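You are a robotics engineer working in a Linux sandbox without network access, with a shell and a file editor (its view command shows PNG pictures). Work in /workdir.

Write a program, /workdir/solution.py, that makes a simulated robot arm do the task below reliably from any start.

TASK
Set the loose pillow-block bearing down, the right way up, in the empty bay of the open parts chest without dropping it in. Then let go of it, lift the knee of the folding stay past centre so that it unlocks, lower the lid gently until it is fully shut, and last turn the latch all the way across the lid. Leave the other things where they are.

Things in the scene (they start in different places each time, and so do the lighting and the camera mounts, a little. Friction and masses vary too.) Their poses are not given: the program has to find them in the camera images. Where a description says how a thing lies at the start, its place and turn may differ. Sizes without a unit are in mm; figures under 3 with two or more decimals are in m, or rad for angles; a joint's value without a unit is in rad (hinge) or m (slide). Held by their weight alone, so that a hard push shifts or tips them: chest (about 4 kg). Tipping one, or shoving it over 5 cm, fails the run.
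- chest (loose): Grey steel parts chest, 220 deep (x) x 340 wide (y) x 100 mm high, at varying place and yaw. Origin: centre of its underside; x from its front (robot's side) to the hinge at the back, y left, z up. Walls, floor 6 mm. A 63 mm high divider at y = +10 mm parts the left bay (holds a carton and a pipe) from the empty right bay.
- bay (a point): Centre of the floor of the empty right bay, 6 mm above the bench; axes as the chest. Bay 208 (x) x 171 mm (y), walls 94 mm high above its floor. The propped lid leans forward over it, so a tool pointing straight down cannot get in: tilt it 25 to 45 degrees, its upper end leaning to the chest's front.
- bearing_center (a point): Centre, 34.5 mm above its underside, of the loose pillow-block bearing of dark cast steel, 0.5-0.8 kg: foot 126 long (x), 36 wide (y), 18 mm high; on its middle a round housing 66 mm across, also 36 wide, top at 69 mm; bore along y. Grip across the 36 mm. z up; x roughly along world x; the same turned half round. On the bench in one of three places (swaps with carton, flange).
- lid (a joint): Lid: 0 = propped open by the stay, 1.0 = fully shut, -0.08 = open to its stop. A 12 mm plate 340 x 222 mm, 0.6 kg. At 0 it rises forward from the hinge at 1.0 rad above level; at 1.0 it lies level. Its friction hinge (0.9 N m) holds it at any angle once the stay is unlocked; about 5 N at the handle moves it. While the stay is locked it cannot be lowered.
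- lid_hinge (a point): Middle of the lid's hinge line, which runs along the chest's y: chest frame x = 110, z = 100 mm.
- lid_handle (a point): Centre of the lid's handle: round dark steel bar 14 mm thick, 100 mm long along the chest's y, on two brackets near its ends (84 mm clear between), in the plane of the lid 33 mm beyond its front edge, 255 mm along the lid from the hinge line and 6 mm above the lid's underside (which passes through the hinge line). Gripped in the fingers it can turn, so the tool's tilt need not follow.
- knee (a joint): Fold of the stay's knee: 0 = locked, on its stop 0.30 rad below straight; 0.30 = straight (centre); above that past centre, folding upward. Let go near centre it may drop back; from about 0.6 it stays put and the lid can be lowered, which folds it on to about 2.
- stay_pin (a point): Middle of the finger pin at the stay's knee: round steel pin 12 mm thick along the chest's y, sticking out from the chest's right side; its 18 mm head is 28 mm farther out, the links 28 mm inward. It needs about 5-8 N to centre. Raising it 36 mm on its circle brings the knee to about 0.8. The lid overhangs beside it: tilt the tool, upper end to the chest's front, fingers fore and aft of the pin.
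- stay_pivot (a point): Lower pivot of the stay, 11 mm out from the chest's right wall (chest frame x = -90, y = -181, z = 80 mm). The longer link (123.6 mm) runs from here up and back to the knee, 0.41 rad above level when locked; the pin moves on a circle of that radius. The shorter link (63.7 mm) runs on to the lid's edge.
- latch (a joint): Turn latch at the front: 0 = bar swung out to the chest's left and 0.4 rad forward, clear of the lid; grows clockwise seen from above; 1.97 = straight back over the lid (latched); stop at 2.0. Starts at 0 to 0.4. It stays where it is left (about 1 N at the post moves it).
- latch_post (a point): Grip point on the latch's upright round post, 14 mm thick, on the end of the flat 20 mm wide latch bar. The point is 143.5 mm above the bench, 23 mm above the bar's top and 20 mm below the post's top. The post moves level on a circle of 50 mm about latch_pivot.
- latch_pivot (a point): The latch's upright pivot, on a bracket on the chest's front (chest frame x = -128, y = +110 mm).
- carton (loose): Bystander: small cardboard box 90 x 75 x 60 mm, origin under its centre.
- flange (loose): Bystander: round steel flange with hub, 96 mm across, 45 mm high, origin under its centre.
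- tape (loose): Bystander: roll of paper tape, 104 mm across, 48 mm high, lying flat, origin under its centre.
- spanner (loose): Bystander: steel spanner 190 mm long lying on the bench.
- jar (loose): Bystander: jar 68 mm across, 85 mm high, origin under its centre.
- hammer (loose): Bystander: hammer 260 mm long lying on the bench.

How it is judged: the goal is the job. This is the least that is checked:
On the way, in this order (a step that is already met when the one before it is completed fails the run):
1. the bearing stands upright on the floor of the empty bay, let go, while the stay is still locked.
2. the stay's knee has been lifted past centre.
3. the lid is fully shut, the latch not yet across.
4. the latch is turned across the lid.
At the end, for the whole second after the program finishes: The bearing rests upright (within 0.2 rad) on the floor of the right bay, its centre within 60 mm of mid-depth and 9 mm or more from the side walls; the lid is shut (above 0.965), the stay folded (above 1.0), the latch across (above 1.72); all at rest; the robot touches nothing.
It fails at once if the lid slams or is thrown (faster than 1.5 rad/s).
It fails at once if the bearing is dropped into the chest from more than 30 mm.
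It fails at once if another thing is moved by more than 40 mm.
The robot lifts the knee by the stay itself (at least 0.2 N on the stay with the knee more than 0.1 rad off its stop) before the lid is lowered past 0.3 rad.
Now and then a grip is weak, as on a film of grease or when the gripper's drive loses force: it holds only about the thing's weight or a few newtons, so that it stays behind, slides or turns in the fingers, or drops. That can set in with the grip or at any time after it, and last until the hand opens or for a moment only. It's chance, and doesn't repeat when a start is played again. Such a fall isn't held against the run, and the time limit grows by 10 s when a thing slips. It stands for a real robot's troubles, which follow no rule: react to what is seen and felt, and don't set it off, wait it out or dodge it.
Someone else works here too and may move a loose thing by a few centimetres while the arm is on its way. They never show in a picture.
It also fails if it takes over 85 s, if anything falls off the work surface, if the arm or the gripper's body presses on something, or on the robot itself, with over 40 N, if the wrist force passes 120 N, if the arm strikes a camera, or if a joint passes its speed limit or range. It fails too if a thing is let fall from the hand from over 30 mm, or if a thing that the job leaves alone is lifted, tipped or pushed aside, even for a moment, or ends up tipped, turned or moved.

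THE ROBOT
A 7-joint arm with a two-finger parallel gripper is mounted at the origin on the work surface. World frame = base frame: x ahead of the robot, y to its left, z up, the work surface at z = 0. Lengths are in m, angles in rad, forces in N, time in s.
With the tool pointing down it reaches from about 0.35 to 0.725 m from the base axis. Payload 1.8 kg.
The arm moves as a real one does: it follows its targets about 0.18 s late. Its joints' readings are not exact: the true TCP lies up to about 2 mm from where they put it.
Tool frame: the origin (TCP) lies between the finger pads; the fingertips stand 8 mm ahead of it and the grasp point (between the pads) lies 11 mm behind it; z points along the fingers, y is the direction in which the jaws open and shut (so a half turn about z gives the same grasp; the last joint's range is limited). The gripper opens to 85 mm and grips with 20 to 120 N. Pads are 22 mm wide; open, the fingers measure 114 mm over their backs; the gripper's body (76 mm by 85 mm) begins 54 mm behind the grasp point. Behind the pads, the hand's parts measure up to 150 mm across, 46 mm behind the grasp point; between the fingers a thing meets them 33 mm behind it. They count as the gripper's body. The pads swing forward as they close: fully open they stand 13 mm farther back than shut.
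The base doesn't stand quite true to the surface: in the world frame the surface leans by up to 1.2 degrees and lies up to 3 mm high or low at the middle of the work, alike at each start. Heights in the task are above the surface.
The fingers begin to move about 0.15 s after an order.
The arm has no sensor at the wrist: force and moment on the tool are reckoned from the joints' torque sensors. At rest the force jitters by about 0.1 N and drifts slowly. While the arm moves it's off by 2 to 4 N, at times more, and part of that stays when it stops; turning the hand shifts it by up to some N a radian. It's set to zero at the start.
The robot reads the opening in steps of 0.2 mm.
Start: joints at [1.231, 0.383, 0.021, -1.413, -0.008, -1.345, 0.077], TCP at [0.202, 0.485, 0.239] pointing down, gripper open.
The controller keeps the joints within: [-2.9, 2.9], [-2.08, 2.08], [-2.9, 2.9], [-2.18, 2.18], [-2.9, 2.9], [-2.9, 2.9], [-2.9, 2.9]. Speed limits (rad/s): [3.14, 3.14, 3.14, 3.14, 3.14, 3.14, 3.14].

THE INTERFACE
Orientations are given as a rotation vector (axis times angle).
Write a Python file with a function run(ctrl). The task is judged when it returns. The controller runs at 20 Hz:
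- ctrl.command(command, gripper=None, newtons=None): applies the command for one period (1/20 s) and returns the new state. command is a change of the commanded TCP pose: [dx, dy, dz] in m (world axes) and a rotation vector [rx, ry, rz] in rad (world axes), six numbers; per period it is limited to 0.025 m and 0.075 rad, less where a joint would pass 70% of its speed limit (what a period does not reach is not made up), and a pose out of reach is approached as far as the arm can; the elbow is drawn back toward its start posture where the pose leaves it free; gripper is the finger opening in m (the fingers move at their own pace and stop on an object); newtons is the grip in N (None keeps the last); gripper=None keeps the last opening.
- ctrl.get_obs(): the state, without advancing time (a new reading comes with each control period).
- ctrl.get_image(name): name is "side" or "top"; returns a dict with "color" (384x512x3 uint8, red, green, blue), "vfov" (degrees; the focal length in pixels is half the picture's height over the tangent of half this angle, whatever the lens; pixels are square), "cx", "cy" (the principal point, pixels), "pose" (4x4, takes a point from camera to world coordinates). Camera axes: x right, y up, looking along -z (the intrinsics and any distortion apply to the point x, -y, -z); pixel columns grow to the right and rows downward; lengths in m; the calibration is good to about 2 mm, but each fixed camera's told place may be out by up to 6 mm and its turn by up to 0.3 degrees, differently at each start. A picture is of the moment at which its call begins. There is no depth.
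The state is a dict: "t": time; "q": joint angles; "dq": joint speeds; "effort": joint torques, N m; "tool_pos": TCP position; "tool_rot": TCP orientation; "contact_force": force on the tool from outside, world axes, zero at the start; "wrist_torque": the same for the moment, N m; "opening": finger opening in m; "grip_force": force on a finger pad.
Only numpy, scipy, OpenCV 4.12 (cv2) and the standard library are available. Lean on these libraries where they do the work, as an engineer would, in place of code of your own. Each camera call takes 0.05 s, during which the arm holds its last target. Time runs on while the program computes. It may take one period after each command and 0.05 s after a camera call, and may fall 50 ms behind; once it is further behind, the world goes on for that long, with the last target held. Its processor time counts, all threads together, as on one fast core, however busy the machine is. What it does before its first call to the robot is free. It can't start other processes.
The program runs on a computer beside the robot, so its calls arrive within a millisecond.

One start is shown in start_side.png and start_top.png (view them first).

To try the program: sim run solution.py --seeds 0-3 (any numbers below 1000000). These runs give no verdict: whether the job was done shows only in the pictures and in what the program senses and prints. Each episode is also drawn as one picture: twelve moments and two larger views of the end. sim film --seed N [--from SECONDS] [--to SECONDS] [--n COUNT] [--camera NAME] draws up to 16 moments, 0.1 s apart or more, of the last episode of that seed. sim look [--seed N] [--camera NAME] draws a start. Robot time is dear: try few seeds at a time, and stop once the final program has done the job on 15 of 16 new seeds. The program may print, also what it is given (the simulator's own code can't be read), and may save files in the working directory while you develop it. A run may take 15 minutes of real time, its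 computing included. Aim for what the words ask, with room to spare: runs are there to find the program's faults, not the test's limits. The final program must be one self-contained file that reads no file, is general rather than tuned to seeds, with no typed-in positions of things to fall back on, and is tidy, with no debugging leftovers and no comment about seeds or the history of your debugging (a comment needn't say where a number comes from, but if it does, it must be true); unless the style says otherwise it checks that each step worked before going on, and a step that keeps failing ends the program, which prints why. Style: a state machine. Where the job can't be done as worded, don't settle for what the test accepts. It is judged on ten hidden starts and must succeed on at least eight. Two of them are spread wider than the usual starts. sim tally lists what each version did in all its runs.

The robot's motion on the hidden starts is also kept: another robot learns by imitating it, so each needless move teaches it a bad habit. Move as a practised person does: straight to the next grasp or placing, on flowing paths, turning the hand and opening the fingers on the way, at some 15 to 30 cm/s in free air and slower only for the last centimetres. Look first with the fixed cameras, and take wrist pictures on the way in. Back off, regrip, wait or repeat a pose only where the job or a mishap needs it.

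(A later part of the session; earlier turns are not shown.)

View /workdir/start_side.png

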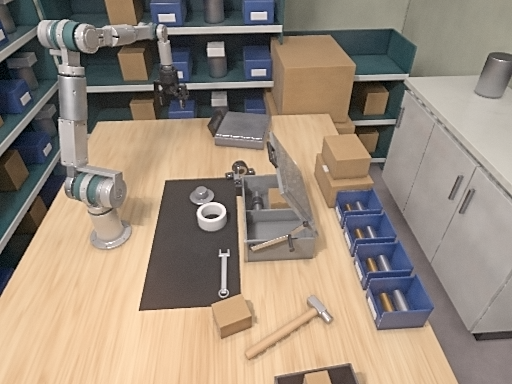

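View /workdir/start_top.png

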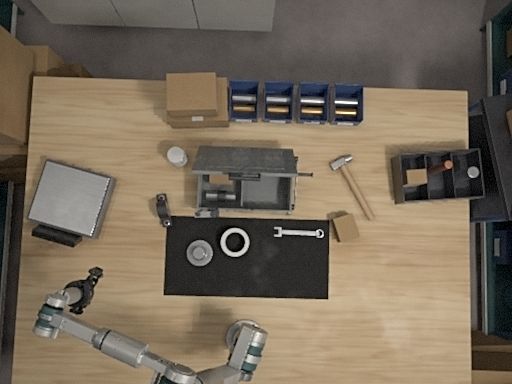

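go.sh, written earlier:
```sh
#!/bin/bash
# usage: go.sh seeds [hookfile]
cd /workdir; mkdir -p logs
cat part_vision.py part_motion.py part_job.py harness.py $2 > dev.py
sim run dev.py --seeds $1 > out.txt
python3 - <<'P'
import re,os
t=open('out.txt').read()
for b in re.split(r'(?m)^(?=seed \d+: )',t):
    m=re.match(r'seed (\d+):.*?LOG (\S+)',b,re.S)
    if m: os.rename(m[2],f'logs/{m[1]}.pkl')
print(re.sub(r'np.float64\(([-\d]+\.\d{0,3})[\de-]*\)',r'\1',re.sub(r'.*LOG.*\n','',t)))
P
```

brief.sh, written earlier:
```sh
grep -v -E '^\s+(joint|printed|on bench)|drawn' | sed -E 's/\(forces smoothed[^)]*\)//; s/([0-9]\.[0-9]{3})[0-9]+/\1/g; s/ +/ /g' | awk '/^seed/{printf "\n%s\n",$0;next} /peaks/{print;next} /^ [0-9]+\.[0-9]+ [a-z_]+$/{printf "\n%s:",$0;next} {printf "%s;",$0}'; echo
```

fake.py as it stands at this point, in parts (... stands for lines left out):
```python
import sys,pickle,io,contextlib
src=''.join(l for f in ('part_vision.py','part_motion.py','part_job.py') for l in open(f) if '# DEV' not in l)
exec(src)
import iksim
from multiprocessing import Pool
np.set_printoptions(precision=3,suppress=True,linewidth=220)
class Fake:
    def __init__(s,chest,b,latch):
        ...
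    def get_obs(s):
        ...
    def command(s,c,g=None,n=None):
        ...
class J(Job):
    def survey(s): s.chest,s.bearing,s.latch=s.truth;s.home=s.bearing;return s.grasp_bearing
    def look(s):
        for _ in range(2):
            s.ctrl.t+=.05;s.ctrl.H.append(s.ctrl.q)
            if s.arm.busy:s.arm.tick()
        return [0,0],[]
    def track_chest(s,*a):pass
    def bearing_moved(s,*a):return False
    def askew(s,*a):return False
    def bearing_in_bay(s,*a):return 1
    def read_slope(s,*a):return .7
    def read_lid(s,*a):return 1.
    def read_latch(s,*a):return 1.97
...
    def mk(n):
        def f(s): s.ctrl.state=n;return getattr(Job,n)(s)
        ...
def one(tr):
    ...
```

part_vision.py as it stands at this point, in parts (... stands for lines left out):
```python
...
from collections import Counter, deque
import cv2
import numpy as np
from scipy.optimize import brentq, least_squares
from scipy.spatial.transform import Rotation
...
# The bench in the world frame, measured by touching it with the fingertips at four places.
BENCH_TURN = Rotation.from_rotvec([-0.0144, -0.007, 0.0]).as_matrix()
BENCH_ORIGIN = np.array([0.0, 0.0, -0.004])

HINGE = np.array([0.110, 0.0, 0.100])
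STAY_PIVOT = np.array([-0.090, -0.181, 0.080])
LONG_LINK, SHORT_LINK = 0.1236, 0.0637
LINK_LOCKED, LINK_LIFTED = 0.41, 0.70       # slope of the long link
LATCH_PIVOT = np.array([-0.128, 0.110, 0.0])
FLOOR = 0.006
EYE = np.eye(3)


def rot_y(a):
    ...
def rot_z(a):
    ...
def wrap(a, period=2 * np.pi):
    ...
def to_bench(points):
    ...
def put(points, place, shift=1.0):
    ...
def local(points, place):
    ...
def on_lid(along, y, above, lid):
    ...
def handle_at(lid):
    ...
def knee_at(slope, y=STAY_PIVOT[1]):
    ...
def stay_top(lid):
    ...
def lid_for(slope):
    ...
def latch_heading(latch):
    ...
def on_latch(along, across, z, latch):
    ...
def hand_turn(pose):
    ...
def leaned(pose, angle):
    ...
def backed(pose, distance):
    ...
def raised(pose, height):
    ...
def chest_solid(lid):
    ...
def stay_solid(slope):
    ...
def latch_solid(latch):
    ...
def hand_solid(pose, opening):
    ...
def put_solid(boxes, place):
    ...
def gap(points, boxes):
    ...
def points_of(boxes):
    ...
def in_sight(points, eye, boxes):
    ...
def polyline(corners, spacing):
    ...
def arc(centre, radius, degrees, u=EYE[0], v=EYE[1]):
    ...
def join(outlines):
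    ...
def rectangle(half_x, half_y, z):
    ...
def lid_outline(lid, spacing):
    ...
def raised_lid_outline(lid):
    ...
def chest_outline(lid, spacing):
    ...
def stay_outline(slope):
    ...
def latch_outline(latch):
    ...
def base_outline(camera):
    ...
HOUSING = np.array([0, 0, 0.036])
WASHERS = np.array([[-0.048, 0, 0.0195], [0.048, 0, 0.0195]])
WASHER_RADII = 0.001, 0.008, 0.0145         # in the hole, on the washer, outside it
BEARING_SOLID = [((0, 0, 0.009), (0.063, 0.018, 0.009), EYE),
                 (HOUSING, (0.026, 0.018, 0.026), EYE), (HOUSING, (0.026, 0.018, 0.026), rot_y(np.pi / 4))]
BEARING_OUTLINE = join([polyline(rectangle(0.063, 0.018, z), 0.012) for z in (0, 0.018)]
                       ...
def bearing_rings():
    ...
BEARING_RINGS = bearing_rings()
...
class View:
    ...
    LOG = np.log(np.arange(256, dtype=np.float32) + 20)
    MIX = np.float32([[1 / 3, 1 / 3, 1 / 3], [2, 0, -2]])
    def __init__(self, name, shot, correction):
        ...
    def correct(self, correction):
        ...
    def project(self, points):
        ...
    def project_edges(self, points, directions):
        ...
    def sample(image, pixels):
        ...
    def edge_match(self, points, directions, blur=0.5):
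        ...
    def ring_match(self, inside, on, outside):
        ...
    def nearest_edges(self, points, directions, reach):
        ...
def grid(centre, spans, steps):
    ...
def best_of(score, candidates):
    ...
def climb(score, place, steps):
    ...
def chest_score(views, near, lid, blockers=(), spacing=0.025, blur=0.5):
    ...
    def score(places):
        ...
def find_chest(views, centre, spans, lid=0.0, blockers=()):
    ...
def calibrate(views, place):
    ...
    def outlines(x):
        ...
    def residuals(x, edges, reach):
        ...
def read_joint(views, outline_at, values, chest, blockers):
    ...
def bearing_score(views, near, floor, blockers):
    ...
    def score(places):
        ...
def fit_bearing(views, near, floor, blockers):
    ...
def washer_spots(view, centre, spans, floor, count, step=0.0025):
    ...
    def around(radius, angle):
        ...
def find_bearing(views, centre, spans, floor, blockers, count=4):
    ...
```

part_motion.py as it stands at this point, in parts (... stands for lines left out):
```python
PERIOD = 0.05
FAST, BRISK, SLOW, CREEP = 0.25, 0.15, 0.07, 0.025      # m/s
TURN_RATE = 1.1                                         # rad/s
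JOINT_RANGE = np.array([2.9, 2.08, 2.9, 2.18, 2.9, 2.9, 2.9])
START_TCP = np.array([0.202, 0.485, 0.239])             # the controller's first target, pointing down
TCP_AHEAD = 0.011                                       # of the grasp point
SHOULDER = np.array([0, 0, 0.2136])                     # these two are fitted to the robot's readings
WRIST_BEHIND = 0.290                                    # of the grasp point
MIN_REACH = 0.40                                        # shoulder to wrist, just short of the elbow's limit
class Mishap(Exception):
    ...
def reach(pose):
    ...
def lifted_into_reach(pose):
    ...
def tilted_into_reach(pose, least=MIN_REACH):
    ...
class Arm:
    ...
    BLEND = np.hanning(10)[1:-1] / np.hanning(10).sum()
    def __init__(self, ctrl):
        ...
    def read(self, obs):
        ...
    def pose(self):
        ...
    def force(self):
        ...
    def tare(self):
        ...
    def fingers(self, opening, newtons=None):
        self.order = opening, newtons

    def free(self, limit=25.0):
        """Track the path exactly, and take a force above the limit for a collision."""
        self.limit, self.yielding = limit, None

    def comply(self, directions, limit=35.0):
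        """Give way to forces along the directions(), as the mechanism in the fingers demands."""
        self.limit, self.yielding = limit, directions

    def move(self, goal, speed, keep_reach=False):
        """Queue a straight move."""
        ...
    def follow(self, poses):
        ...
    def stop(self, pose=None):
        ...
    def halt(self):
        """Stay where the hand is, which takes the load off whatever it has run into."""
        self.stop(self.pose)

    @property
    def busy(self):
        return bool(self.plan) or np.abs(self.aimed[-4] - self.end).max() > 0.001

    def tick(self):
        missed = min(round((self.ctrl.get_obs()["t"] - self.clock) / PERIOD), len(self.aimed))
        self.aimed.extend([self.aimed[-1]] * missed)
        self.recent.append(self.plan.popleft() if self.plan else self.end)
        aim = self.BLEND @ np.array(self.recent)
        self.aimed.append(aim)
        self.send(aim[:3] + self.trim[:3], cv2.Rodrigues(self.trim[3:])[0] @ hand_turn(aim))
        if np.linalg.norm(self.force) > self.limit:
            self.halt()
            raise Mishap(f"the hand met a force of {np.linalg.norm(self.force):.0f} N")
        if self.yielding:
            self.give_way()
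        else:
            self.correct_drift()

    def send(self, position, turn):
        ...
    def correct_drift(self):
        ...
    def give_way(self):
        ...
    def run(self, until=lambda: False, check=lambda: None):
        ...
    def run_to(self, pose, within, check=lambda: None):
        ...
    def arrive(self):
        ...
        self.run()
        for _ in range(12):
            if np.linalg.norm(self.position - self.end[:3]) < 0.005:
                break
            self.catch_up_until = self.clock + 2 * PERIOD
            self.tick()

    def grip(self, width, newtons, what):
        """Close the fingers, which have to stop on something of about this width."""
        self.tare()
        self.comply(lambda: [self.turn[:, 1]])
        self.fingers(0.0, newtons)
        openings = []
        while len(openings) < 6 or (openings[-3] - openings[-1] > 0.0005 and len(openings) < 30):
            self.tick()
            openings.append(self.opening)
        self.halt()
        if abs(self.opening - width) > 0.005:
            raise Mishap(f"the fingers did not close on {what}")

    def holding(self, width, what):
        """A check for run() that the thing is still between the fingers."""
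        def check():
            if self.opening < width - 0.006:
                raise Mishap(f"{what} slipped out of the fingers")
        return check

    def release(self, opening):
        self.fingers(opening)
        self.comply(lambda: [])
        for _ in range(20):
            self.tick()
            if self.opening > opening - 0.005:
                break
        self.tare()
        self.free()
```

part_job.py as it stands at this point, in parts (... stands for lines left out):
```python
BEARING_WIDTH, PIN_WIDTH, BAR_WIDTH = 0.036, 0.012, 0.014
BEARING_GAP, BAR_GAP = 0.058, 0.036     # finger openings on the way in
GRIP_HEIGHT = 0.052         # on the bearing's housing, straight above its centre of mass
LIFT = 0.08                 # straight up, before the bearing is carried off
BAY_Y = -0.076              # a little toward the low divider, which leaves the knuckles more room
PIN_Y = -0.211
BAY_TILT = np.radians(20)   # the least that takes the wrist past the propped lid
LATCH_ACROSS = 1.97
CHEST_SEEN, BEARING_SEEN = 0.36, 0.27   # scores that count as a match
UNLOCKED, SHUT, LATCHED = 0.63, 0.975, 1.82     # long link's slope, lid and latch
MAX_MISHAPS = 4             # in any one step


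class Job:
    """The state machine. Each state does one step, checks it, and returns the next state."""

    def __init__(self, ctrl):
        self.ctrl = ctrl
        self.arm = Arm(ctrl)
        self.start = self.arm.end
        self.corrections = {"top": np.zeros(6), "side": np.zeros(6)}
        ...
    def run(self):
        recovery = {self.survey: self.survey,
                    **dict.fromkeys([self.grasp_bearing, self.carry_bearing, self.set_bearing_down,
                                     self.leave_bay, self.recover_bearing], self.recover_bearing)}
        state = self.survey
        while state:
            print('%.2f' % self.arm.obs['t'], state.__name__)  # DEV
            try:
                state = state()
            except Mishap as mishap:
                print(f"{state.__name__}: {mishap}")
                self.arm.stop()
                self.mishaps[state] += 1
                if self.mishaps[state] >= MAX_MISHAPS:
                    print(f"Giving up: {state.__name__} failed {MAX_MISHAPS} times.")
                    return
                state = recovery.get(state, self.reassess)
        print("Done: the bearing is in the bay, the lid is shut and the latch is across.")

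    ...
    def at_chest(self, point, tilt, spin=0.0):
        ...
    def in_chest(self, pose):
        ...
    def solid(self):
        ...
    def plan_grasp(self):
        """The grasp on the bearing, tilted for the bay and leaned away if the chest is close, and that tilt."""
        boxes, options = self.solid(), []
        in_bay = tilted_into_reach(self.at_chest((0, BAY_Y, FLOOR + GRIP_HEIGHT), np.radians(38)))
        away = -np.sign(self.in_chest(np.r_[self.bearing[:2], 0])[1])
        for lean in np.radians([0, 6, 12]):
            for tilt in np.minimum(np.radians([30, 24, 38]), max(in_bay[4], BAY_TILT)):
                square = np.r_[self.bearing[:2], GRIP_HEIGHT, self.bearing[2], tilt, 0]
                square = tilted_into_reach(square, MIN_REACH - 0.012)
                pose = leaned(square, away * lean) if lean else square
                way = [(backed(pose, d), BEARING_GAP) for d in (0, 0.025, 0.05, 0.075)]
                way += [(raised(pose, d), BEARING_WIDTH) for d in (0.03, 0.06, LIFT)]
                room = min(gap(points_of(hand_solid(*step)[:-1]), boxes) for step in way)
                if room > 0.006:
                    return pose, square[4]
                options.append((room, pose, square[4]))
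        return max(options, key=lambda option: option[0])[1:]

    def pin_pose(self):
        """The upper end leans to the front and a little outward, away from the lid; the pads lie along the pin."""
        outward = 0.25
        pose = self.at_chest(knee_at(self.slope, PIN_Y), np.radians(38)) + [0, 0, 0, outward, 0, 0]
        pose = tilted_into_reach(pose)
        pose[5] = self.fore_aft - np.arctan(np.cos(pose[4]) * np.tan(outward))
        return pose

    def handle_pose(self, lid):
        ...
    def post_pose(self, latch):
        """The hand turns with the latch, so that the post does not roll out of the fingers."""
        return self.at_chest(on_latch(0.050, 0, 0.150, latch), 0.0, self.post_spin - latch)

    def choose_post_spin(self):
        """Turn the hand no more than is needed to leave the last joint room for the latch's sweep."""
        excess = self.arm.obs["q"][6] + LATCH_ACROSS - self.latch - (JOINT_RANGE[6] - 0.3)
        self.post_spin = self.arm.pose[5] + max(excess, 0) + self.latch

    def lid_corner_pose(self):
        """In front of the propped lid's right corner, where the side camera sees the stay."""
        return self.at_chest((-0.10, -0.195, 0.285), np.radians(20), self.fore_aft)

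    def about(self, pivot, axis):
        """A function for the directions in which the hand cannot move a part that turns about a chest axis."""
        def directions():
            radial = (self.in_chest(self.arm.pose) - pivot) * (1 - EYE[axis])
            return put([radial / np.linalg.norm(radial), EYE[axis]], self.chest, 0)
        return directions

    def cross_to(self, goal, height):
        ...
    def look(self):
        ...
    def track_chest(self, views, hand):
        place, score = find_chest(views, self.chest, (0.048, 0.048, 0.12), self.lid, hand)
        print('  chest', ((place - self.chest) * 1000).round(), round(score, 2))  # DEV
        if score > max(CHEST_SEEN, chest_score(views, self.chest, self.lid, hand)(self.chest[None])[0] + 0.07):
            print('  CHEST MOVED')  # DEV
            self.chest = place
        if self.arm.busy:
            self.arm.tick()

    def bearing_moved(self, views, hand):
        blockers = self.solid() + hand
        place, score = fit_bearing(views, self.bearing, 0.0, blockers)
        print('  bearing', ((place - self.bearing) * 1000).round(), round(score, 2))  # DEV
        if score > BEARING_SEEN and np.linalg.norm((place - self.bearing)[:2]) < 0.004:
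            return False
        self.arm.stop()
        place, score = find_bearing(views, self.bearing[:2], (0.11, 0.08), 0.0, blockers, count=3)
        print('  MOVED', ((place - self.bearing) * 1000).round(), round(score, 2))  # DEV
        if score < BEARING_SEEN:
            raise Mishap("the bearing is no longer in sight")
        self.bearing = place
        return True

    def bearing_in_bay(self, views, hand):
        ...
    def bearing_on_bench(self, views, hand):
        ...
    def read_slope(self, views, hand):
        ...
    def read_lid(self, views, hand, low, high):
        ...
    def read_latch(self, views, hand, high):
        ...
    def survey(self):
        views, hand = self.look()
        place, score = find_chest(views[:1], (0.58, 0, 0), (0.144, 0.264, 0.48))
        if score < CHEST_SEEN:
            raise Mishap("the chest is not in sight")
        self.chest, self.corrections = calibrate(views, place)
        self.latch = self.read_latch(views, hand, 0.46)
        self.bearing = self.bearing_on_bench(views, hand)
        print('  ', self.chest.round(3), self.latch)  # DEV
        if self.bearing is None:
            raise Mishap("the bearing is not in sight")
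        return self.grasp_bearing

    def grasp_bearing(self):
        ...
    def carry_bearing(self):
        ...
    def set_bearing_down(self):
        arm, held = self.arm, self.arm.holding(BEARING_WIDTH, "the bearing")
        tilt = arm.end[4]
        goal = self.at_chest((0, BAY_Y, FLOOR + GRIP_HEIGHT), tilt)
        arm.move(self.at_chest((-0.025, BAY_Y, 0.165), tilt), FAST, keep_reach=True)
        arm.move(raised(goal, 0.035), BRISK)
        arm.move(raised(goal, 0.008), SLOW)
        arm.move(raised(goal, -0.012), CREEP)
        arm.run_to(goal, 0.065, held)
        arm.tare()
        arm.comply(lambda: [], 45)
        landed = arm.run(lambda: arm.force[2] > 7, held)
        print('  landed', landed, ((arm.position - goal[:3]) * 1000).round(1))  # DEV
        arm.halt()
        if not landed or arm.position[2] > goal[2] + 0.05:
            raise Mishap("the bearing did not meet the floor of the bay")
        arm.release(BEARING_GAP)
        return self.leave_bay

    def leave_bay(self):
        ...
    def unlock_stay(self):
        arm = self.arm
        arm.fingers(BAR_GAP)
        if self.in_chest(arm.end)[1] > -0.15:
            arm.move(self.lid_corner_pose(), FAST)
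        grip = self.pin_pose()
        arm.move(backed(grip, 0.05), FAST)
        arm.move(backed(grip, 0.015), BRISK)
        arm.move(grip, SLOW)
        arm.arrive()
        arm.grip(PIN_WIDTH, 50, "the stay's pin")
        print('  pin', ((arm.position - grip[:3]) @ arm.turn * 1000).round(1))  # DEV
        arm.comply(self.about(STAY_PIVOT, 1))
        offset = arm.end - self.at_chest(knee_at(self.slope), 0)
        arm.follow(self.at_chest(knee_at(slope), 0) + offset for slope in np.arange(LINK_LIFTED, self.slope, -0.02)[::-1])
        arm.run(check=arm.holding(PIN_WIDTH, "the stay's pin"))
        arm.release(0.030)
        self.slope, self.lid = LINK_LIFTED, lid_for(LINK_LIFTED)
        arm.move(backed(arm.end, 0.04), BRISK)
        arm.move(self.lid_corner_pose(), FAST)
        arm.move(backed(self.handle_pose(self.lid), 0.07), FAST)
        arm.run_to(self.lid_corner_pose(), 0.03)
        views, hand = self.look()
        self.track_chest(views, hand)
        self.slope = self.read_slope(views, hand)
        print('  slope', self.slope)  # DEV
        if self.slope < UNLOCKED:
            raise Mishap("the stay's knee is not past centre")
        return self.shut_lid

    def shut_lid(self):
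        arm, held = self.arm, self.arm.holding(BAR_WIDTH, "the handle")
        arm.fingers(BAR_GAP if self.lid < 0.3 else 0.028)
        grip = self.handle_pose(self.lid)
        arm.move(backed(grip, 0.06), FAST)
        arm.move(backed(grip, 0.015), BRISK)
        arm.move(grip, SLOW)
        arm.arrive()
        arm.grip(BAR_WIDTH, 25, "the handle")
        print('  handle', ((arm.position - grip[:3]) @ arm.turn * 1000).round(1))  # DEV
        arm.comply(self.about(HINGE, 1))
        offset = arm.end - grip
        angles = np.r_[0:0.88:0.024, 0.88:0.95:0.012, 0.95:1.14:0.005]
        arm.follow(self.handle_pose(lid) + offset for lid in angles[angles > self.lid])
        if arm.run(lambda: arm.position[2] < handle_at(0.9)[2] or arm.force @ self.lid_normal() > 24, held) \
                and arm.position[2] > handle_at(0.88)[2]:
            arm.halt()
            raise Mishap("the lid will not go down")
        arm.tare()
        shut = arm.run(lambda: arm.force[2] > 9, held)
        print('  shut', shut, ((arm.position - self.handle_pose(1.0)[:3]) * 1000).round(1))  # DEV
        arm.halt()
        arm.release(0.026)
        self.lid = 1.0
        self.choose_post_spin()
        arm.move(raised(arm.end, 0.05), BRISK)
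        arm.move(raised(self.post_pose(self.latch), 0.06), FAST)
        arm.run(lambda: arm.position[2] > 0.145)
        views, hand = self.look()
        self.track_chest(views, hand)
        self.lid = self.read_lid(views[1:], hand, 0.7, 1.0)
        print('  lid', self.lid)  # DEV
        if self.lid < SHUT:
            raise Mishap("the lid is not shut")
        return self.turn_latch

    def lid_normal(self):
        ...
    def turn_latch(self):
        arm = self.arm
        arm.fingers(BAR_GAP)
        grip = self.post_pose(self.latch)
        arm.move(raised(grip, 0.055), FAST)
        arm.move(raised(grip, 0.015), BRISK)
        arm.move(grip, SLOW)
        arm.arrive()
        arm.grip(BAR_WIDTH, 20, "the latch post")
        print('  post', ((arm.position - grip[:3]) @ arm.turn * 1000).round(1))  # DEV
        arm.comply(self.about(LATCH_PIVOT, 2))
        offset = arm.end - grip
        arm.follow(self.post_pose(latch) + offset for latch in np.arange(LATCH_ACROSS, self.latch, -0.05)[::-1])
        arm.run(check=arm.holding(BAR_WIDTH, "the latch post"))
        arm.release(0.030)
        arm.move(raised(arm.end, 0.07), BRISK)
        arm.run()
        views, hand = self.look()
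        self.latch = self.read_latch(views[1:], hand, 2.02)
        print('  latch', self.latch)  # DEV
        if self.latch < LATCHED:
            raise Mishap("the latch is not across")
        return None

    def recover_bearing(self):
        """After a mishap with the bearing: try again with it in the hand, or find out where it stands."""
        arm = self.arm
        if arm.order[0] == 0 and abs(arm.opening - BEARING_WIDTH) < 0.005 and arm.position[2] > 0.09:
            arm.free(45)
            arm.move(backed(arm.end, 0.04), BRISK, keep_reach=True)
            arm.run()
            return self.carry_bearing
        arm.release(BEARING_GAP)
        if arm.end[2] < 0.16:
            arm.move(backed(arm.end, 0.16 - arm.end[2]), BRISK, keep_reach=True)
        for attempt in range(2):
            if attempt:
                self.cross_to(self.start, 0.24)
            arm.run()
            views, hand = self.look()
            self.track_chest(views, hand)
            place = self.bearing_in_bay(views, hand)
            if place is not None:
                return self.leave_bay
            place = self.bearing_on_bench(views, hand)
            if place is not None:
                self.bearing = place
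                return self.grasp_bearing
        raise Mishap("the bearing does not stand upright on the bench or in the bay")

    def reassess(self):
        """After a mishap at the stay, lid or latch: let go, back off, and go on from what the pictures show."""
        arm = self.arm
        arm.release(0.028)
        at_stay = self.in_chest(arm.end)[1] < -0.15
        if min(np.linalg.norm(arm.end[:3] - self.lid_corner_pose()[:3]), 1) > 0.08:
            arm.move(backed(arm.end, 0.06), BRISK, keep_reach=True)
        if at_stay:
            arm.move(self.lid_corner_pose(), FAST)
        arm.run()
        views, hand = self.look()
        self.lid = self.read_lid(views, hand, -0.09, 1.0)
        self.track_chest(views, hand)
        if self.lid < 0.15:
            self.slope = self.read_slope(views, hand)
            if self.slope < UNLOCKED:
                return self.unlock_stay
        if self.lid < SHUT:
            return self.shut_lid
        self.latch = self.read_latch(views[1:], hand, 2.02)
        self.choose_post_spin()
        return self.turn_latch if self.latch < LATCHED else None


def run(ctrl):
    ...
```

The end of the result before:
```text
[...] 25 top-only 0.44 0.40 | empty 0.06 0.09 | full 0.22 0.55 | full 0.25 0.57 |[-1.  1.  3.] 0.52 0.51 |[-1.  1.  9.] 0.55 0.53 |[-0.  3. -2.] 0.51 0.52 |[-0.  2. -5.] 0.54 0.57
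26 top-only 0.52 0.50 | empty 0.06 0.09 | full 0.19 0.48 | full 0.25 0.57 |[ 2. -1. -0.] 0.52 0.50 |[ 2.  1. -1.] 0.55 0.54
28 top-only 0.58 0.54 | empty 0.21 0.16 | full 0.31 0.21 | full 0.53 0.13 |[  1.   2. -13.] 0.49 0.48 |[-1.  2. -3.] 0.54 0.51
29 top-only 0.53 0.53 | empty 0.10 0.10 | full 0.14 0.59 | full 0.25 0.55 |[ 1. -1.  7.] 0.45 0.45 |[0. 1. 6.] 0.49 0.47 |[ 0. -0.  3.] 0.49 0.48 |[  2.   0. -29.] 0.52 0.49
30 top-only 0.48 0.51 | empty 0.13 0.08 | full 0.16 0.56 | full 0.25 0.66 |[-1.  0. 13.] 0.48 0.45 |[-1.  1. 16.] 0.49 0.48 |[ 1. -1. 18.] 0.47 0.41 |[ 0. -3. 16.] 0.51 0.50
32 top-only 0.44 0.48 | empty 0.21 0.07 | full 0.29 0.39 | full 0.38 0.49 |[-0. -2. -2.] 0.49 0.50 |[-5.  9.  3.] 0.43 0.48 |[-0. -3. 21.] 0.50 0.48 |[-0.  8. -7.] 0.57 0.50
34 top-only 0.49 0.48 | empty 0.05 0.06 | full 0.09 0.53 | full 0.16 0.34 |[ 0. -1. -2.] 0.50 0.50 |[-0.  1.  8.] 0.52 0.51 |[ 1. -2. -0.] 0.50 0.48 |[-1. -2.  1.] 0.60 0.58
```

```bash
cd /workdir; python3 - <<'E'
s=open('part_vision.py').read()
s=s.replace("LINK_LOCKED, LINK_LIFTED = 0.41, 0.70 ","LINK_LOCKED, LINK_LIFTED = 0.41, 0.72 ")
open('part_vision.py','w').write(s)
s=open('part_motion.py').read()
a=s.index('    def grip(');b=s.index('    def holding')
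s=s[:a]+'''    def grip(self, width, newtons, what):
        """Close the fingers on something of about this width, and once more if the grip feels weak."""
        for again in (False, True):
            if again:
                self.release(width + 0.012)
            self.tare()
            self.comply(lambda: [self.turn[:, 1]])
            self.fingers(0.0, newtons)
            openings = []
            while len(openings) < 6 or (openings[-3] - openings[-1] > 0.0005 and len(openings) < 30):
                self.tick()
                openings.append(self.opening)
            self.halt()
            if abs(self.opening - width) > 0.005:
                raise Mishap(f"the fingers did not close on {what}")
            if self.obs["grip_force"] > 0.5 * newtons:
                return
        raise Mishap(f"the grip on {what} stays weak")

'''+s[b:]
s=s.replace("    def comply(self, directions, limit=35.0):","    def comply(self, directions, limit=40.0):")
s=s.replace('''        self.fingers(opening)
        self.comply(lambda: [])
''','''        self.fingers(opening)
        self.comply(lambda: [], np.inf)
''')
s=s.replace('''    def release(self, opening):
''','''    def release(self, opening):
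        """Open the fingers on the spot."""
''').replace('''    def tick(self):
''','''    def tick(self):
        """Advance one period."""
''')
open('part_motion.py','w').write(s)
E
cat > part_job.py <<'E'


# ---------------------------------------------------------------- the job

BEARING_WIDTH, PIN_WIDTH, BAR_WIDTH = 0.036, 0.012, 0.014
BEARING_GAP, BAR_GAP = 0.058, 0.036     # finger openings on the way in
SLOT_GAP = 0.026                        # what fits between the handle and the lid's edge
GRIP_HEIGHT = 0.052                     # on the bearing's housing, straight above its centre of mass
LIFT = 0.08                             # straight up, before the bearing is carried off
BAY_Y, PIN_Y = -0.074, -0.211           # where across the chest the bearing is set down and the pin is held
BAY_TILT = np.radians(20)               # the least that takes the wrist past the propped lid
LATCH_ACROSS = 1.97
CHEST_SEEN, BEARING_SEEN = 0.36, 0.27   # scores that count as a match
UNLOCKED, SHUT, LATCHED = 0.615, 0.975, 1.80    # the long link's slope, the lid, the latch
MAX_MISHAPS = 4                         # in any one state
TIME_LIMIT = 85.0


class Job:
    """The state machine. Each state does one step, checks it, and returns the next state."""

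    def __init__(self, ctrl):
        self.ctrl = ctrl
        self.arm = Arm(ctrl)
        self.start = self.arm.end
        self.corrections = {"top": np.zeros(6), "side": np.zeros(6)}
        self.chest = self.bearing = None
        self.slope, self.lid, self.latch = LINK_LOCKED, 0.0, 0.0
        self.tilt = self.fore_aft = self.post_spin = 0.0
        self.seated = False
        self.mishaps = Counter()

    def run(self):
        bearing_states = self.grasp_bearing, self.carry_bearing, self.set_bearing_down, self.leave_bay
        recovery = {self.survey: self.survey, self.recover_bearing: self.recover_bearing,
                    **dict.fromkeys(bearing_states, self.recover_bearing)}
        state = self.survey
        while state:
            print('%.2f' % self.arm.obs['t'], state.__name__)  # DEV
            if self.arm.clock > TIME_LIMIT:
                print(f"Giving up: out of time before {state.__name__}.")
                return
            try:
                state = state()
            except Mishap as mishap:
                print(f"{state.__name__}: {mishap}")
                self.arm.stop()
                self.mishaps[state] += 1
                if self.mishaps[state] >= MAX_MISHAPS:
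                    print(f"Giving up: {state.__name__} failed {MAX_MISHAPS} times.")
                    return
                state = recovery.get(state, self.reassess)
        print("Done: the bearing is in the bay, the lid is shut and the latch is across.")

    # ---- poses and routes

    def at_chest(self, point, tilt, spin=0.0):
        return np.r_[put(point, self.chest)[0], self.chest[2], tilt, spin]

    def in_chest(self, pose):
        return local(pose[:3], self.chest)

    def solid(self):
        return put_solid(chest_solid(self.lid) + stay_solid(self.slope) + latch_solid(self.latch), self.chest)

    def plan_grasp(self):
        """The grasp on the bearing, tilted for the bay and leaned away if the chest is close, and that tilt."""
        boxes, options = self.solid(), []
        steepest = tilted_into_reach(self.bay_pose(np.radians(38)))[4]
        away = -np.sign(self.in_chest(np.r_[self.bearing[:2], 0])[1])
        for lean in np.radians([0, 6, 12]):
            for tilt in np.minimum(np.radians([30, 24, 38]), max(steepest, BAY_TILT)):
                square = np.r_[self.bearing[:2], GRIP_HEIGHT, self.bearing[2], tilt, 0]
                square = tilted_into_reach(square, MIN_REACH - 0.012)
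                pose = leaned(square, away * lean) if lean and square[4] > 0.2 else square
                way = [(backed(pose, d), BEARING_GAP) for d in (0, 0.025, 0.05, 0.075)]
                way += [(raised(pose, d), BEARING_WIDTH) for d in (0.03, 0.06, LIFT)]
                room = min(gap(points_of(hand_solid(*step)[:-1]), boxes) for step in way)
                if room > 0.006:
                    return pose, square[4]
                options.append((room, pose, square[4]))
        return max(options, key=lambda option: option[0])[1:]

    def bay_pose(self, tilt):
        return self.at_chest((0, BAY_Y, FLOOR + GRIP_HEIGHT), tilt)

    def pin_pose(self):
        """The upper end leans to the front and a little outward, away from the lid; the pads lie along the pin."""
        outward = 0.25
        pose = self.at_chest(knee_at(self.slope, PIN_Y), np.radians(38)) + [0, 0, 0, outward, 0, 0]
        pose = tilted_into_reach(pose)
        pose[5] = self.fore_aft - np.arctan(np.cos(pose[4]) * np.tan(outward))
        return pose

    def lid_corner_pose(self):
        """In front of the propped lid's right corner, where the side camera sees the stay."""
        return self.at_chest((-0.10, -0.195, 0.285), np.radians(20), self.fore_aft)

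    def handle_pose(self, lid):
        """The bar rolls 9 mm along the pads on the way down, so it starts near the fingertips."""
        pose = self.at_chest(handle_at(lid), np.radians(18) * max(1 - lid, 0), self.fore_aft)
        return backed(tilted_into_reach(pose), 0.004 - 0.009 * lid)

    def post_pose(self, latch):
        """The hand turns with the latch, so that the post does not roll out of the fingers."""
        return self.at_chest(on_latch(0.050, 0, 0.150, latch), 0.0, self.post_spin - latch)

    def choose_post_spin(self):
        """Turn the hand no more than is needed to leave the last joint room for the latch's sweep."""
        excess = self.arm.obs["q"][6] + LATCH_ACROSS - self.latch - (JOINT_RANGE[6] - 0.3)
        self.post_spin = self.arm.pose[5] + max(excess, 0) + self.latch

    def about(self, pivot, axis):
        """A function for the directions in which the hand cannot move a part that turns about a chest axis."""
        def directions():
            radial = (self.in_chest(self.arm.pose) - pivot) * (1 - EYE[axis])
            return put([radial / np.linalg.norm(radial), EYE[axis]], self.chest, 0)
        return directions

    def cross_to(self, goal, height):
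        """Queue a way over the bench, along the chest's front where that lies between."""
        arm = self.arm
        here, there = self.in_chest(arm.end)[1], self.in_chest(goal)[1]
        if min(here, there) < 0.2 and max(here, there) > -0.2 and abs(here - there) > 0.08:
            # A nearly upright hand keeps the wrist away from the base, where the joints would race.
            for y, degrees in zip(np.clip([here, there], -0.2, 0.2), (5, 16)):
                arm.move(self.at_chest((-0.125, y, height), np.radians(degrees)), FAST, keep_reach=True)
        arm.move(goal, FAST, keep_reach=True)

    def take_hold(self, pose, width, newtons, what):
        """Come in along the fingers and grip; returns how far the thing is from where it was expected."""
        arm = self.arm
        arm.move(backed(pose, 0.055), FAST)
        arm.move(backed(pose, 0.015), BRISK)
        arm.move(pose, SLOW)
        arm.arrive()
        arm.grip(width, newtons, what)
        print('  hold', ((arm.position - pose[:3]) @ arm.turn * 1000).round(1))  # DEV
        return np.r_[arm.position - pose[:3], 0, 0, 0]

    # ---- looking

    def look(self, *cameras):
        """Pictures, taken without stopping the arm, and the hand's solid, which hides part of them."""
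        views = []
        for name in cameras or self.corrections:
            hand = hand_solid(self.arm.pose, self.arm.opening)
            views.append(View(name, self.ctrl.get_image(name), self.corrections[name]))
            if self.arm.busy:
                self.arm.tick()
        return views, hand

    def track_chest(self, views, hand):
        """Find the chest anew if someone has moved it."""
        spans = 0.048, 0.048, 0.12
        _, best = find_chest(views, self.chest, spans, self.lid, hand)
        print('  chest %.2f %.2f' % (best, chest_score(views, self.chest, self.lid, hand)(self.chest[None])[0]))  # DEV
        if best > max(CHEST_SEEN, chest_score(views, self.chest, self.lid, hand)(self.chest[None])[0] + 0.12):
            views, hand = self.look()
            self.chest, _ = find_chest(views, self.chest, spans, self.lid, hand)
            print('  CHEST MOVED', self.chest)  # DEV

    def bearing_moved(self):
        """Whether someone has moved the bearing; if so, it is found anew."""
        views, hand = self.look("top")
        place, score = fit_bearing(views, self.bearing, 0.0, self.solid() + hand)
        print('  bearing', ((place - self.bearing) * 1000).round(), round(score, 2))  # DEV
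        if score > BEARING_SEEN and np.linalg.norm((place - self.bearing)[:2]) < 0.004:
            return False
        side, hand = self.look("side")
        place, score = find_bearing(views + side, self.bearing[:2], (0.11, 0.08), 0.0, self.solid() + hand, 3)
        print('  MOVED', ((place - self.bearing) * 1000).round(), round(score, 2))  # DEV
        if score < BEARING_SEEN:
            raise Mishap("the bearing is no longer in sight")
        if np.linalg.norm((place - self.bearing)[:2]) < 0.004:
            return False
        self.bearing = place
        return True

    def bearing_in_bay(self, views, hand):
        """Whether either camera shows the bearing upright in the bay; the lid or the stay may hide it from one."""
        for view in reversed(views):
            place, score = find_bearing([view], self.bay_pose(0)[:2], (0.1, 0.085), FLOOR, self.solid() + hand)
            x, y, _ = self.in_chest(np.r_[place[:2], 0])
            print('  in bay %.3f %.3f %.2f' % (x, y, score))  # DEV
            if score > BEARING_SEEN and abs(x) < 0.06 and -0.155 < y < 0:
                return True
        return False

    def bearing_on_bench(self, views, hand):
        place, score = find_bearing(views, (0.5, 0), (0.28, 0.66), 0.0, self.solid() + hand)
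        print('  on bench', place.round(3), round(score, 2))  # DEV
        x, y, _ = self.in_chest(np.r_[place[:2], 0])
        return place if score > BEARING_SEEN and (abs(x) > 0.11 or abs(y) > 0.17) else None

    def read_slope(self, views, hand):
        return read_joint(views, stay_outline, np.arange(LINK_LOCKED, 0.78, 0.015), self.chest, hand)

    def read_lid(self, views, hand):
        angles = np.arange(min(self.lid + 0.2, 1.0), max(self.lid - 0.25, -0.08), -0.01)
        return read_joint(views, raised_lid_outline, angles, self.chest, hand)

    def read_latch(self, views, hand):
        angles = np.arange(max(self.latch - 0.5, 0.0), min(self.latch + 0.5, 2.02), 0.03)
        return read_joint(views, latch_outline, angles, self.chest, hand)

    # ---- states

    def survey(self):
        views, hand = self.look()
        place, score = find_chest(views[:1], (0.58, 0, 0), (0.144, 0.264, 0.48))
        if score < CHEST_SEEN:
            raise Mishap("the chest is not in sight")
        self.chest, self.corrections = calibrate(views, place)
        self.latch = self.read_latch(views, hand)
        self.bearing = self.bearing_on_bench(views, hand)
        print('  ', self.chest.round(3), self.latch)  # DEV
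        if self.bearing is None:
            raise Mishap("the bearing is not in sight")
        return self.grasp_bearing

    def grasp_bearing(self):
        arm = self.arm
        arm.fingers(BEARING_GAP)
        grasp, self.tilt = self.plan_grasp()
        print('  grasp', grasp.round(2), round(np.degrees(self.tilt)))  # DEV
        self.cross_to(backed(grasp, 0.085), 0.205)
        arm.move(backed(grasp, 0.02), BRISK)
        arm.move(grasp, SLOW)
        for distance in (0.17, 0.085):
            arm.run_to(grasp, distance)
            if self.bearing_moved():
                arm.stop()
                return self.grasp_bearing
        arm.arrive()
        arm.grip(BEARING_WIDTH, 80, "the bearing")
        return self.carry_bearing

    def carry_bearing(self):
        arm = self.arm
        arm.free()
        if arm.end[2] < 0.09:
            arm.move(raised(arm.end, LIFT), BRISK)
        y = self.in_chest(arm.end)[1]
        if y > 0:       # over the latch post
            route = [(-0.09, min(y, 0.22), 0.238), (-0.085, min(y, 0.06), 0.238)]
        else:           # over the stay, in front of its pin
            route = [(-0.085, max(y, -0.27), 0.2), (-0.07, max(y, -0.16), 0.2)]
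        for point in route + [(-0.03, BAY_Y, 0.18)]:
            arm.move(self.at_chest(point, max(self.tilt, BAY_TILT)), FAST, keep_reach=True)
        arm.run(lambda: len(arm.plan) < 6, arm.holding(BEARING_WIDTH, "the bearing"))
        self.track_chest(*self.look("side"))
        return self.set_bearing_down

    def set_bearing_down(self):
        arm, held = self.arm, self.arm.holding(BEARING_WIDTH, "the bearing")
        goal = self.bay_pose(arm.end[4])
        arm.move(self.at_chest((-0.025, BAY_Y, 0.165), goal[4]), FAST, keep_reach=True)
        arm.move(raised(goal, 0.035), BRISK)
        arm.move(raised(goal, 0.008), SLOW)
        arm.move(raised(goal, -0.012), CREEP)
        arm.run_to(goal, 0.065, held)
        arm.tare()
        arm.comply(lambda: [])
        landed = arm.run(lambda: arm.force[2] > 7, held)
        print('  landed', landed, ((arm.position - goal[:3]) * 1000).round(1))  # DEV
        arm.halt()
        early = arm.position[2] - goal[2]
        if not landed or early > 0.05:
            raise Mishap("the bearing did not meet the floor of the bay")
        self.seated = abs(early) < 0.005        # only a level foot meets the floor at this height
        arm.release(BEARING_GAP)
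        return self.leave_bay

    def leave_bay(self):
        arm = self.arm
        self.fore_aft = np.pi / 2 if arm.obs["q"][6] > 0.6 else -np.pi / 2      # suits the last joint's range
        above = self.at_chest((-0.075, BAY_Y - 0.015, 0.175), arm.end[4], 0.3 * self.fore_aft)
        if arm.end[2] < 0.11:
            arm.move(backed(arm.end, 0.06), BRISK)
        arm.move(above, FAST, keep_reach=True)
        arm.move(np.r_[put((-0.055, -0.215, 0.19), self.chest)[0], self.pin_pose()[3:]], FAST, keep_reach=True)
        arm.run_to(above, 0.04)
        arm.fingers(BAR_GAP)
        if not self.seated and not self.bearing_in_bay(*self.look()):
            raise Mishap("the bearing is not seen upright in the bay")
        self.track_chest(*self.look("side"))
        return self.unlock_stay

    def unlock_stay(self):
        arm = self.arm
        arm.fingers(BAR_GAP)
        if self.in_chest(arm.end)[1] > -0.15:
            arm.move(self.lid_corner_pose(), FAST)
        self.take_hold(self.pin_pose(), PIN_WIDTH, 50, "the stay's pin")
        arm.comply(self.about(STAY_PIVOT, 1))
        offset = arm.end - self.at_chest(knee_at(self.slope), 0)
        slopes = np.arange(LINK_LIFTED, self.slope, -0.02)[::-1]
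        arm.follow(self.at_chest(knee_at(slope), 0) + offset for slope in slopes)
        arm.run(check=arm.holding(PIN_WIDTH, "the stay's pin"))
        arm.release(0.030)
        self.lid = lid_for(LINK_LIFTED - 0.02)
        arm.move(backed(arm.end, 0.04), BRISK)
        arm.move(self.lid_corner_pose(), FAST)
        arm.move(backed(self.handle_pose(self.lid), 0.065), FAST)
        arm.run_to(self.lid_corner_pose(), 0.03)
        views, hand = self.look("side")
        self.track_chest(views, hand)
        self.slope = self.read_slope(views, hand)
        print('  slope', self.slope)  # DEV
        if self.slope < UNLOCKED:
            raise Mishap("the stay's knee is not far enough past centre")
        self.lid = lid_for(self.slope)
        return self.shut_lid

    def shut_lid(self):
        arm, held = self.arm, self.arm.holding(BAR_WIDTH, "the handle")
        arm.fingers(BAR_GAP if self.lid < 0.3 else SLOT_GAP + 0.002)
        offset = self.take_hold(self.handle_pose(self.lid), BAR_WIDTH, 25, "the handle")

        def follow_lid():
            held()
            x, _, z = self.in_chest(arm.pose) - HINGE
            self.lid = min(1.02 - np.arctan2(z, -x), 1.0)

        arm.comply(self.about(HINGE, 1), 28)
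        angles = np.r_[0:0.88:0.024, 0.88:0.96:0.012, 0.96:1.14:0.004]
        arm.follow(self.handle_pose(lid) + offset for lid in angles[angles > self.lid])
        arm.run(lambda: self.lid > 0.9, follow_lid)
        arm.tare()
        arm.comply(self.about(HINGE, 1))
        shut = arm.run(lambda: arm.force[2] > 9, follow_lid)
        print('  shut', shut, ((arm.position - self.handle_pose(1.0)[:3]) * 1000).round(1))  # DEV
        arm.halt()
        arm.release(SLOT_GAP)
        self.choose_post_spin()
        arm.move(raised(arm.end, 0.05), BRISK)
        arm.move(raised(self.post_pose(self.latch), 0.06), FAST)
        arm.run(lambda: arm.position[2] > 0.145)
        views, hand = self.look("side")
        self.track_chest(views, hand)
        self.lid = self.read_lid(views, hand)
        print('  lid', self.lid)  # DEV
        if self.lid < SHUT:
            raise Mishap("the lid is not shut")
        return self.turn_latch

    def turn_latch(self):
        arm, held = self.arm, self.arm.holding(BAR_WIDTH, "the latch post")
        arm.fingers(BAR_GAP)
        offset = self.take_hold(self.post_pose(self.latch), BAR_WIDTH, 20, "the latch post")

        def follow_latch():
            held()
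            x, y, _ = self.in_chest(arm.pose - offset) - LATCH_PIVOT
            self.latch = latch_heading(0) - np.arctan2(y, x)

        arm.comply(self.about(LATCH_PIVOT, 2))
        angles = np.arange(LATCH_ACROSS, self.latch, -0.05)[::-1]
        arm.follow(self.post_pose(latch) + offset for latch in angles)
        arm.run(check=follow_latch)
        arm.release(0.030)
        arm.move(raised(arm.end, 0.07), BRISK)
        arm.run()
        print('  by hand', self.latch)  # DEV
        self.latch = self.read_latch(*self.look("side"))
        print('  latch', self.latch)  # DEV
        if self.latch < LATCHED:
            raise Mishap("the latch is not across")
        return None

    def recover_bearing(self):
        """After a mishap with the bearing: try again with it in the hand, or find out where it stands."""
        arm = self.arm
        if arm.order[0] == 0 and abs(arm.opening - BEARING_WIDTH) < 0.005 and arm.position[2] > 0.09:
            arm.free(60)
            arm.move(raised(backed(arm.end, 0.02), 0.02), BRISK, keep_reach=True)
            arm.run()
            self.track_chest(*self.look())
            return self.carry_bearing
        arm.release(BEARING_GAP)
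        if arm.end[2] < 0.15:
            arm.move(backed(arm.end, 0.16 - arm.end[2]), BRISK, keep_reach=True)
        for stand_clear in (False, True):
            if stand_clear:
                self.cross_to(self.start, 0.24)
            arm.run()
            views, hand = self.look()
            self.track_chest(views, hand)
            place = self.bearing_on_bench(views, hand)
            if place is not None:
                self.bearing = place
                return self.grasp_bearing
            if self.bearing_in_bay(views, hand):
                self.seated = True
                if abs(self.in_chest(arm.end)[1]) > 0.2:
                    self.cross_to(self.at_chest((-0.11, BAY_Y, 0.2), BAY_TILT), 0.22)
                return self.leave_bay
        raise Mishap("the bearing does not stand upright on the bench or in the bay")

    def reassess(self):
        """After a mishap at the stay, lid or latch: let go, back off, and go on from what the pictures show."""
        arm = self.arm
        arm.release(SLOT_GAP + 0.002)
        parts = self.pin_pose(), self.handle_pose(self.lid), self.post_pose(self.latch)
        nearest = min(parts, key=lambda part: np.linalg.norm(arm.end[:3] - part[:3]))
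        distance = np.linalg.norm(arm.end[:3] - nearest[:3])
        if distance < 0.06:
            arm.move(backed(arm.end, 0.07 - distance / 2), BRISK, keep_reach=True)
        if self.in_chest(arm.end)[1] < -0.15:
            arm.move(self.lid_corner_pose(), FAST)
        arm.run()
        views, hand = self.look()
        self.track_chest(views, hand)
        self.lid = self.read_lid(views[1:], hand)
        if self.lid < 0.15:
            self.slope = self.read_slope(views[1:], hand)
            if self.slope < UNLOCKED:
                return self.unlock_stay
        if self.lid < SHUT:
            return self.shut_lid
        self.latch = self.read_latch(views[1:], hand)
        self.choose_post_spin()
        return self.turn_latch if self.latch < LATCHED else None


def run(ctrl):
    Job(ctrl).run()
E
sed -i 's/def look(s):/def look(s,*a):/; s/for _ in range(2):/for _ in (a or (1,2)):/' fake.py
python3 -c "
exec(open('part_vision.py').read());print(lid_for(.77))"
OMP_NUM_THREADS=1 python3 fake.py | cut -c1-190 | awk 'NR%3==0'; ./go.sh 28,33,35,36,37,38 | bash brief.sh
```

```text
0.1358631312459339
2 [ 0.591 -0.094 -0.118] b[-0.109  0.519] -0.25 lean 0.00 tilt 30 T24.3 q4 -1.90(leave) q7 -0.60  2.73 sp 0.53(unloc) n>1 0 gaps [284, 22, 19, 20, 20, 20, 26] 
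5 [ 0.584  0.135 -0.06 ] b[-0.114  0.332] -0.14 lean 0.00 tilt 30 T23.6 q4 -1.99(unloc) q7  0.09  2.76 sp 0.85(unloc) n>1 0 gaps [94, 22, 19, 20, 20, 20, 25] 
8 [ 0.514  0.003 -0.135] b[-0.042  0.292] -0.24 lean 0.00 tilt 25 T23.6 q4 -2.06(leave) q7 -0.27  2.73 sp 0.92(unloc) n>1 0 gaps [58, 22, 17, 21, 20, 21, 25] 
11 [ 0.6   -0.048 -0.138] b[-0.118 -0.245] 0.17 lean 0.00 tilt 30 T25.4 q4 -1.97(grasp) q7 -1.59  2.75 sp 1.01(grasp) n>1 1 gaps [21, 26, 17, 20, 19, 17, 30] 
14 [ 0.57  -0.018  0.11 ] b[-0.052  0.321] -0.27 lean 0.00 tilt 30 T23.5 q4 -1.97(carry) q7 -0.93  2.71 sp 0.64(carry) n>1 0 gaps [89, 22, 19, 20, 19, 17, 30] 
17 [ 0.555 -0.026 -0.036] b[-0.205 -0.33 ] 0.31 lean 0.00 tilt 30 T25.8 q4 -1.99(leave) q7 -2.06  2.72 sp 0.76(grasp) n>1 0 gaps [22, 29, 17, 20, 20, 20, 26] 
20 [ 0.58  -0.088  0.009] b[-0.009  0.4  ] 0.49 lean 0.00 tilt 30 T24.1 q4 -1.93(carry) q7 -0.93  2.71 sp 0.58(carry) n>1 0 gaps [142, 22, 18, 20, 19, 17, 30] 
23 [ 0.579  0.068 -0.118] b[-0.152 -0.527] -0.36 lean 0.00 tilt 30 T26.5 q4 -1.99(unloc) q7 -1.35  2.76 sp 0.83(unloc) n>1 0 gaps [22, 23, 16, 20, 19, 17, 30] 
26 [ 0.551 -0.124 -0.047] b[-0.174  0.405] -0.22 lean 0.00 tilt 30 T23.9 q4 -2.02(grasp) q7 -1.06  2.71 sp 0.69(carry) n>1 0 gaps [180, 22, 18, 20, 19, 17, 30] 
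29 [ 0.552 -0.149  0.068] b[0.018 0.389] -0.36 lean 0.00 tilt 30 T24.0 q4 -2.04(carry) q7 -1.32  2.60 sp 0.72(carry) n>1 0 gaps [159, 22, 17, 20, 19, 17, 30] 
32 [ 0.525 -0.168  0.07 ] b[-0.01  -0.342] -0.41 lean 0.00 tilt 30 T25.9 q4 -1.92(grasp) q7 -1.32  2.61 sp 0.49(leave) n>1 0 gaps [21, 23, 16, 20, 19, 17, 30] 
35 [ 0.516  0.113 -0.21 ] b[-0.047  0.322] 0.06 lean 0.00 tilt 25 T23.9 q4 -2.07(leave) q7  0.09  2.78 sp 1.21(unloc) n>1 5 gaps [81, 22, 19, 21, 13, 20, 29] 
38 [ 0.535  0.015 -0.146] b[-0.191  0.314] -0.37 lean 0.00 tilt 29 T24.0 q4 -2.09(leave) q7 -0.10  2.73 sp 0.91(unloc) n>1 0 gaps [112, 22, 19, 20, 20, 21, 26] 

seed 28: ran (31.08 s, 0.48 s of it while the program computed)
 peaks : {'wrist_N': 23.3, 'joint_speed': 0.82}

 0.00 survey: [ 0.541 0.129 -0.138] 0.06;
 0.00 grasp_bearing: grasp [ 0.57 -0.34 0.05 0.51 0.52 0. ] 30; bearing [1. 2. 0.] 0.6; bearing [ 1. 1. 10.] 0.57;
 6.73 carry_bearing: chest 0.49 0.48;
 9.23 set_bearing_down: landed True [ 5.4 -4. -1.7];
 11.63 leave_bay: chest 0.54 0.51;
 12.73 unlock_stay: hold [-0.6 1.7 2.1]; chest 0.54 0.48; slope 0.680;
 18.08 shut_lid: hold [-1.8 1.2 1.6]; shut True [ 1.4 -1.9 -0.1]; chest 0.56 0.55; lid 1.0;
 24.33 turn_latch: hold [-0.3 1.3 -0.2]; by hand 2.025; latch 1.945; Done: the bearing is in the bay, the lid is shut and the latch is across.;
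seed 33: ran (30.91 s, 0.61 s of it while the program computed)
 peaks : {'wrist_N': 42.65, 'joint_speed': 0.39}; upsets: ['bearing was moved 18 mm at 4.2 s']

 0.00 survey: [ 0.573 -0.072 -0.073] 0.24;
 0.00 grasp_bearing: grasp [ 0.48 -0.31 0.05 0.35 0.47 -0.48] 24; bearing [ 6. 4. -40.] 0.09; MOVED [19. 2. 12.] 0.55;
 4.49 grasp_bearing: grasp [ 0.5 -0.31 0.05 0.37 0.47 -0.48] 24; bearing [ 0. 1. 10.] 0.43; bearing [ 0. 1. 20.] 0.45;
 6.41 carry_bearing: chest 0.50 0.48;
 7.86 set_bearing_down: landed True [ 1.4 -1.5 3.1];
 10.01 leave_bay: chest 0.50 0.50;
 11.16 unlock_stay: hold [1.1 1.2 1.3]; chest 0.51 0.48; slope 0.650;
 16.21 shut_lid: shut_lid: the hand met a force of 22 N;
 17.56 reassess: reassess: the hand met a force of 36 N;
 17.76 reassess: reassess: the hand met a force of 33 N;
 18.21 reassess: chest 0.47 0.43;
 19.01 shut_lid: hold [0.3 1.2 1. ]; shut True [ 0.5 -1.5 9.7]; chest 0.52 0.42; lid 1.0;
 24.31 turn_latch: hold [1. 1.9 0.3]; by hand 1.928; latch 1.968; Done: the bearing is in the bay, the lid is shut and the latch is across.;
seed 35: ran (27.5 s, 0.45 s of it while the program computed)
 peaks : {'wrist_N': 23.0, 'joint_speed': 0.41}; upsets: ['bearing was moved 22 mm at 1.0 s']

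 0.00 survey: [ 0.596 -0.092 0.134] 0.06;
 0.00 grasp_bearing: grasp [0.37 0.39 0.05 0.23 0.52 0. ] 30; bearing [ 4. -6. 20.] 0.02; MOVED [ 3. -23. -0.] 0.51;
 1.65 grasp_bearing: grasp [0.37 0.37 0.05 0.23 0.52 0. ] 30; bearing [0. 1. 0.] 0.51; bearing [ 0. 1. 10.] 0.44;
 3.55 carry_bearing: chest 0.50 0.52;
 6.45 set_bearing_down: landed True [ 2.8 0.8 -0.2];
 8.80 leave_bay: chest 0.58 0.57;
 9.90 unlock_stay: hold [1.2 0.4 1.3]; chest 0.55 0.55; slope 0.665;
 15.00 shut_lid: hold [ 4.2 4. -0.5]; shut True [-1.8 -4.5 10.3]; chest 0.50 0.48; lid 1.0;
 20.60 turn_latch: hold [ 0.6 -0.4 0.5]; by hand 2.020; latch 2.000; Done: the bearing is in the bay, the lid is shut and the latch is across.;
seed 36: ran (34.53 s, 0.62 s of it while the program computed)
 peaks : {'wrist_N': 19.56, 'joint_speed': 0.6}

 0.00 survey: [ 0.571 0.161 -0.031] 0.03;
 0.00 grasp_bearing: grasp [0.56 0.42 0.05 0.49 0.52 0. ] 30; bearing [ 0. -1. 0.] 0.51; bearing [ 0. -1. 0.] 0.47;
 3.88 carry_bearing: chest 0.55 0.55;
 6.12 set_bearing_down: landed True [ 1.4 -1.7 -0.1];
 8.38 leave_bay: chest 0.57 0.57;
 9.53 unlock_stay: hold [ 0.5 -0.2 2.4]; chest 0.54 0.53; slope 0.665;
 14.62 shut_lid: hold [1. 0.2 0.3]; shut True [-2.1 -1. -0.5]; chest 0.55 0.54; lid 1.0;
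 20.93 turn_latch: hold [0.3 2. 0.7]; by hand 1.963; latch 1.673; turn_latch: the latch is not across;
 26.93 reassess: chest 0.59 0.58;
 27.02 turn_latch: turn_latch: the fingers did not close on the latch post;
 28.88 reassess: chest 0.59 0.58;
 30.12 turn_latch: turn_latch: the fingers did not close on the latch post;
 31.82 reassess: chest 0.58 0.57; Done: the bearing is in the bay, the lid is shut and the latch is across.;
seed 37: ran (29.84 s, 0.54 s of it while the program computed)
 peaks : {'wrist_N': 23.7, 'joint_speed': 0.46}

 0.00 survey: [0.575 0.017 0.113] 0.03;
 0.00 grasp_bearing: grasp [ 0.5 -0.41 0.05 0.15 0.52 0. ] 30; bearing [ 0. 0. 10.] 0.55; bearing [ 0. 0. 20.] 0.52;
 6.39 carry_bearing: chest 0.46 0.49;
 8.29 set_bearing_down: landed True [ 1.3 -3. 0.9];
 10.49 leave_bay: chest 0.51 0.50;
 11.59 unlock_stay: hold [1.4 0.5 0.8]; chest 0.44 0.47; slope 0.725;
 16.69 shut_lid: hold [ 3.1 -2.8 0. ]; shut True [-1.3 -3.4 -1.5]; chest 0.50 0.47; lid 0.99;
 22.94 turn_latch: hold [ 1.4 2.1 -0.1]; by hand 1.961; latch 2.001; Done: the bearing is in the bay, the lid is shut and the latch is across.;
seed 38: ran (27.61 s, 0.56 s of it while the program computed)
 peaks : {'wrist_N': 19.94, 'joint_speed': 0.37}; upsets: ['bearing was moved 34 mm at 1.5 s']

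 0.00 survey: [ 0.589 -0.144 0.036] 0.12;
 0.00 grasp_bearing: grasp [ 0.47 0.28 0.05 -0.05 0.52 0. ] 30; bearing [-4. 3. 40.] 0.07; MOVED [ 5. -34. -10.] 0.56;
 2.21 grasp_bearing: grasp [ 0.47 0.25 0.05 -0.06 0.52 0. ] 30; bearing [ 1. 0. 10.] 0.5; bearing [ 1. 2. -40.] 0.41;
 4.11 carry_bearing: chest 0.55 0.54;
 6.66 set_bearing_down: landed True [ 2.6 0.6 -0.5];
 9.01 leave_bay: chest 0.57 0.57;
 10.11 unlock_stay: hold [1.2 0. 1.3]; chest 0.56 0.54; slope 0.665;
 15.21 shut_lid: hold [ 4.5 3.5 -0.3]; shut True [-2.3 -5.3 8.7]; chest 0.58 0.58; lid 1.0;
 20.91 turn_latch: hold [1.1 1.5 0.3]; by hand 1.992; latch 2.002; Done: the bearing is in the bay, the lid is shut and the latch is across.;6 run;;
```

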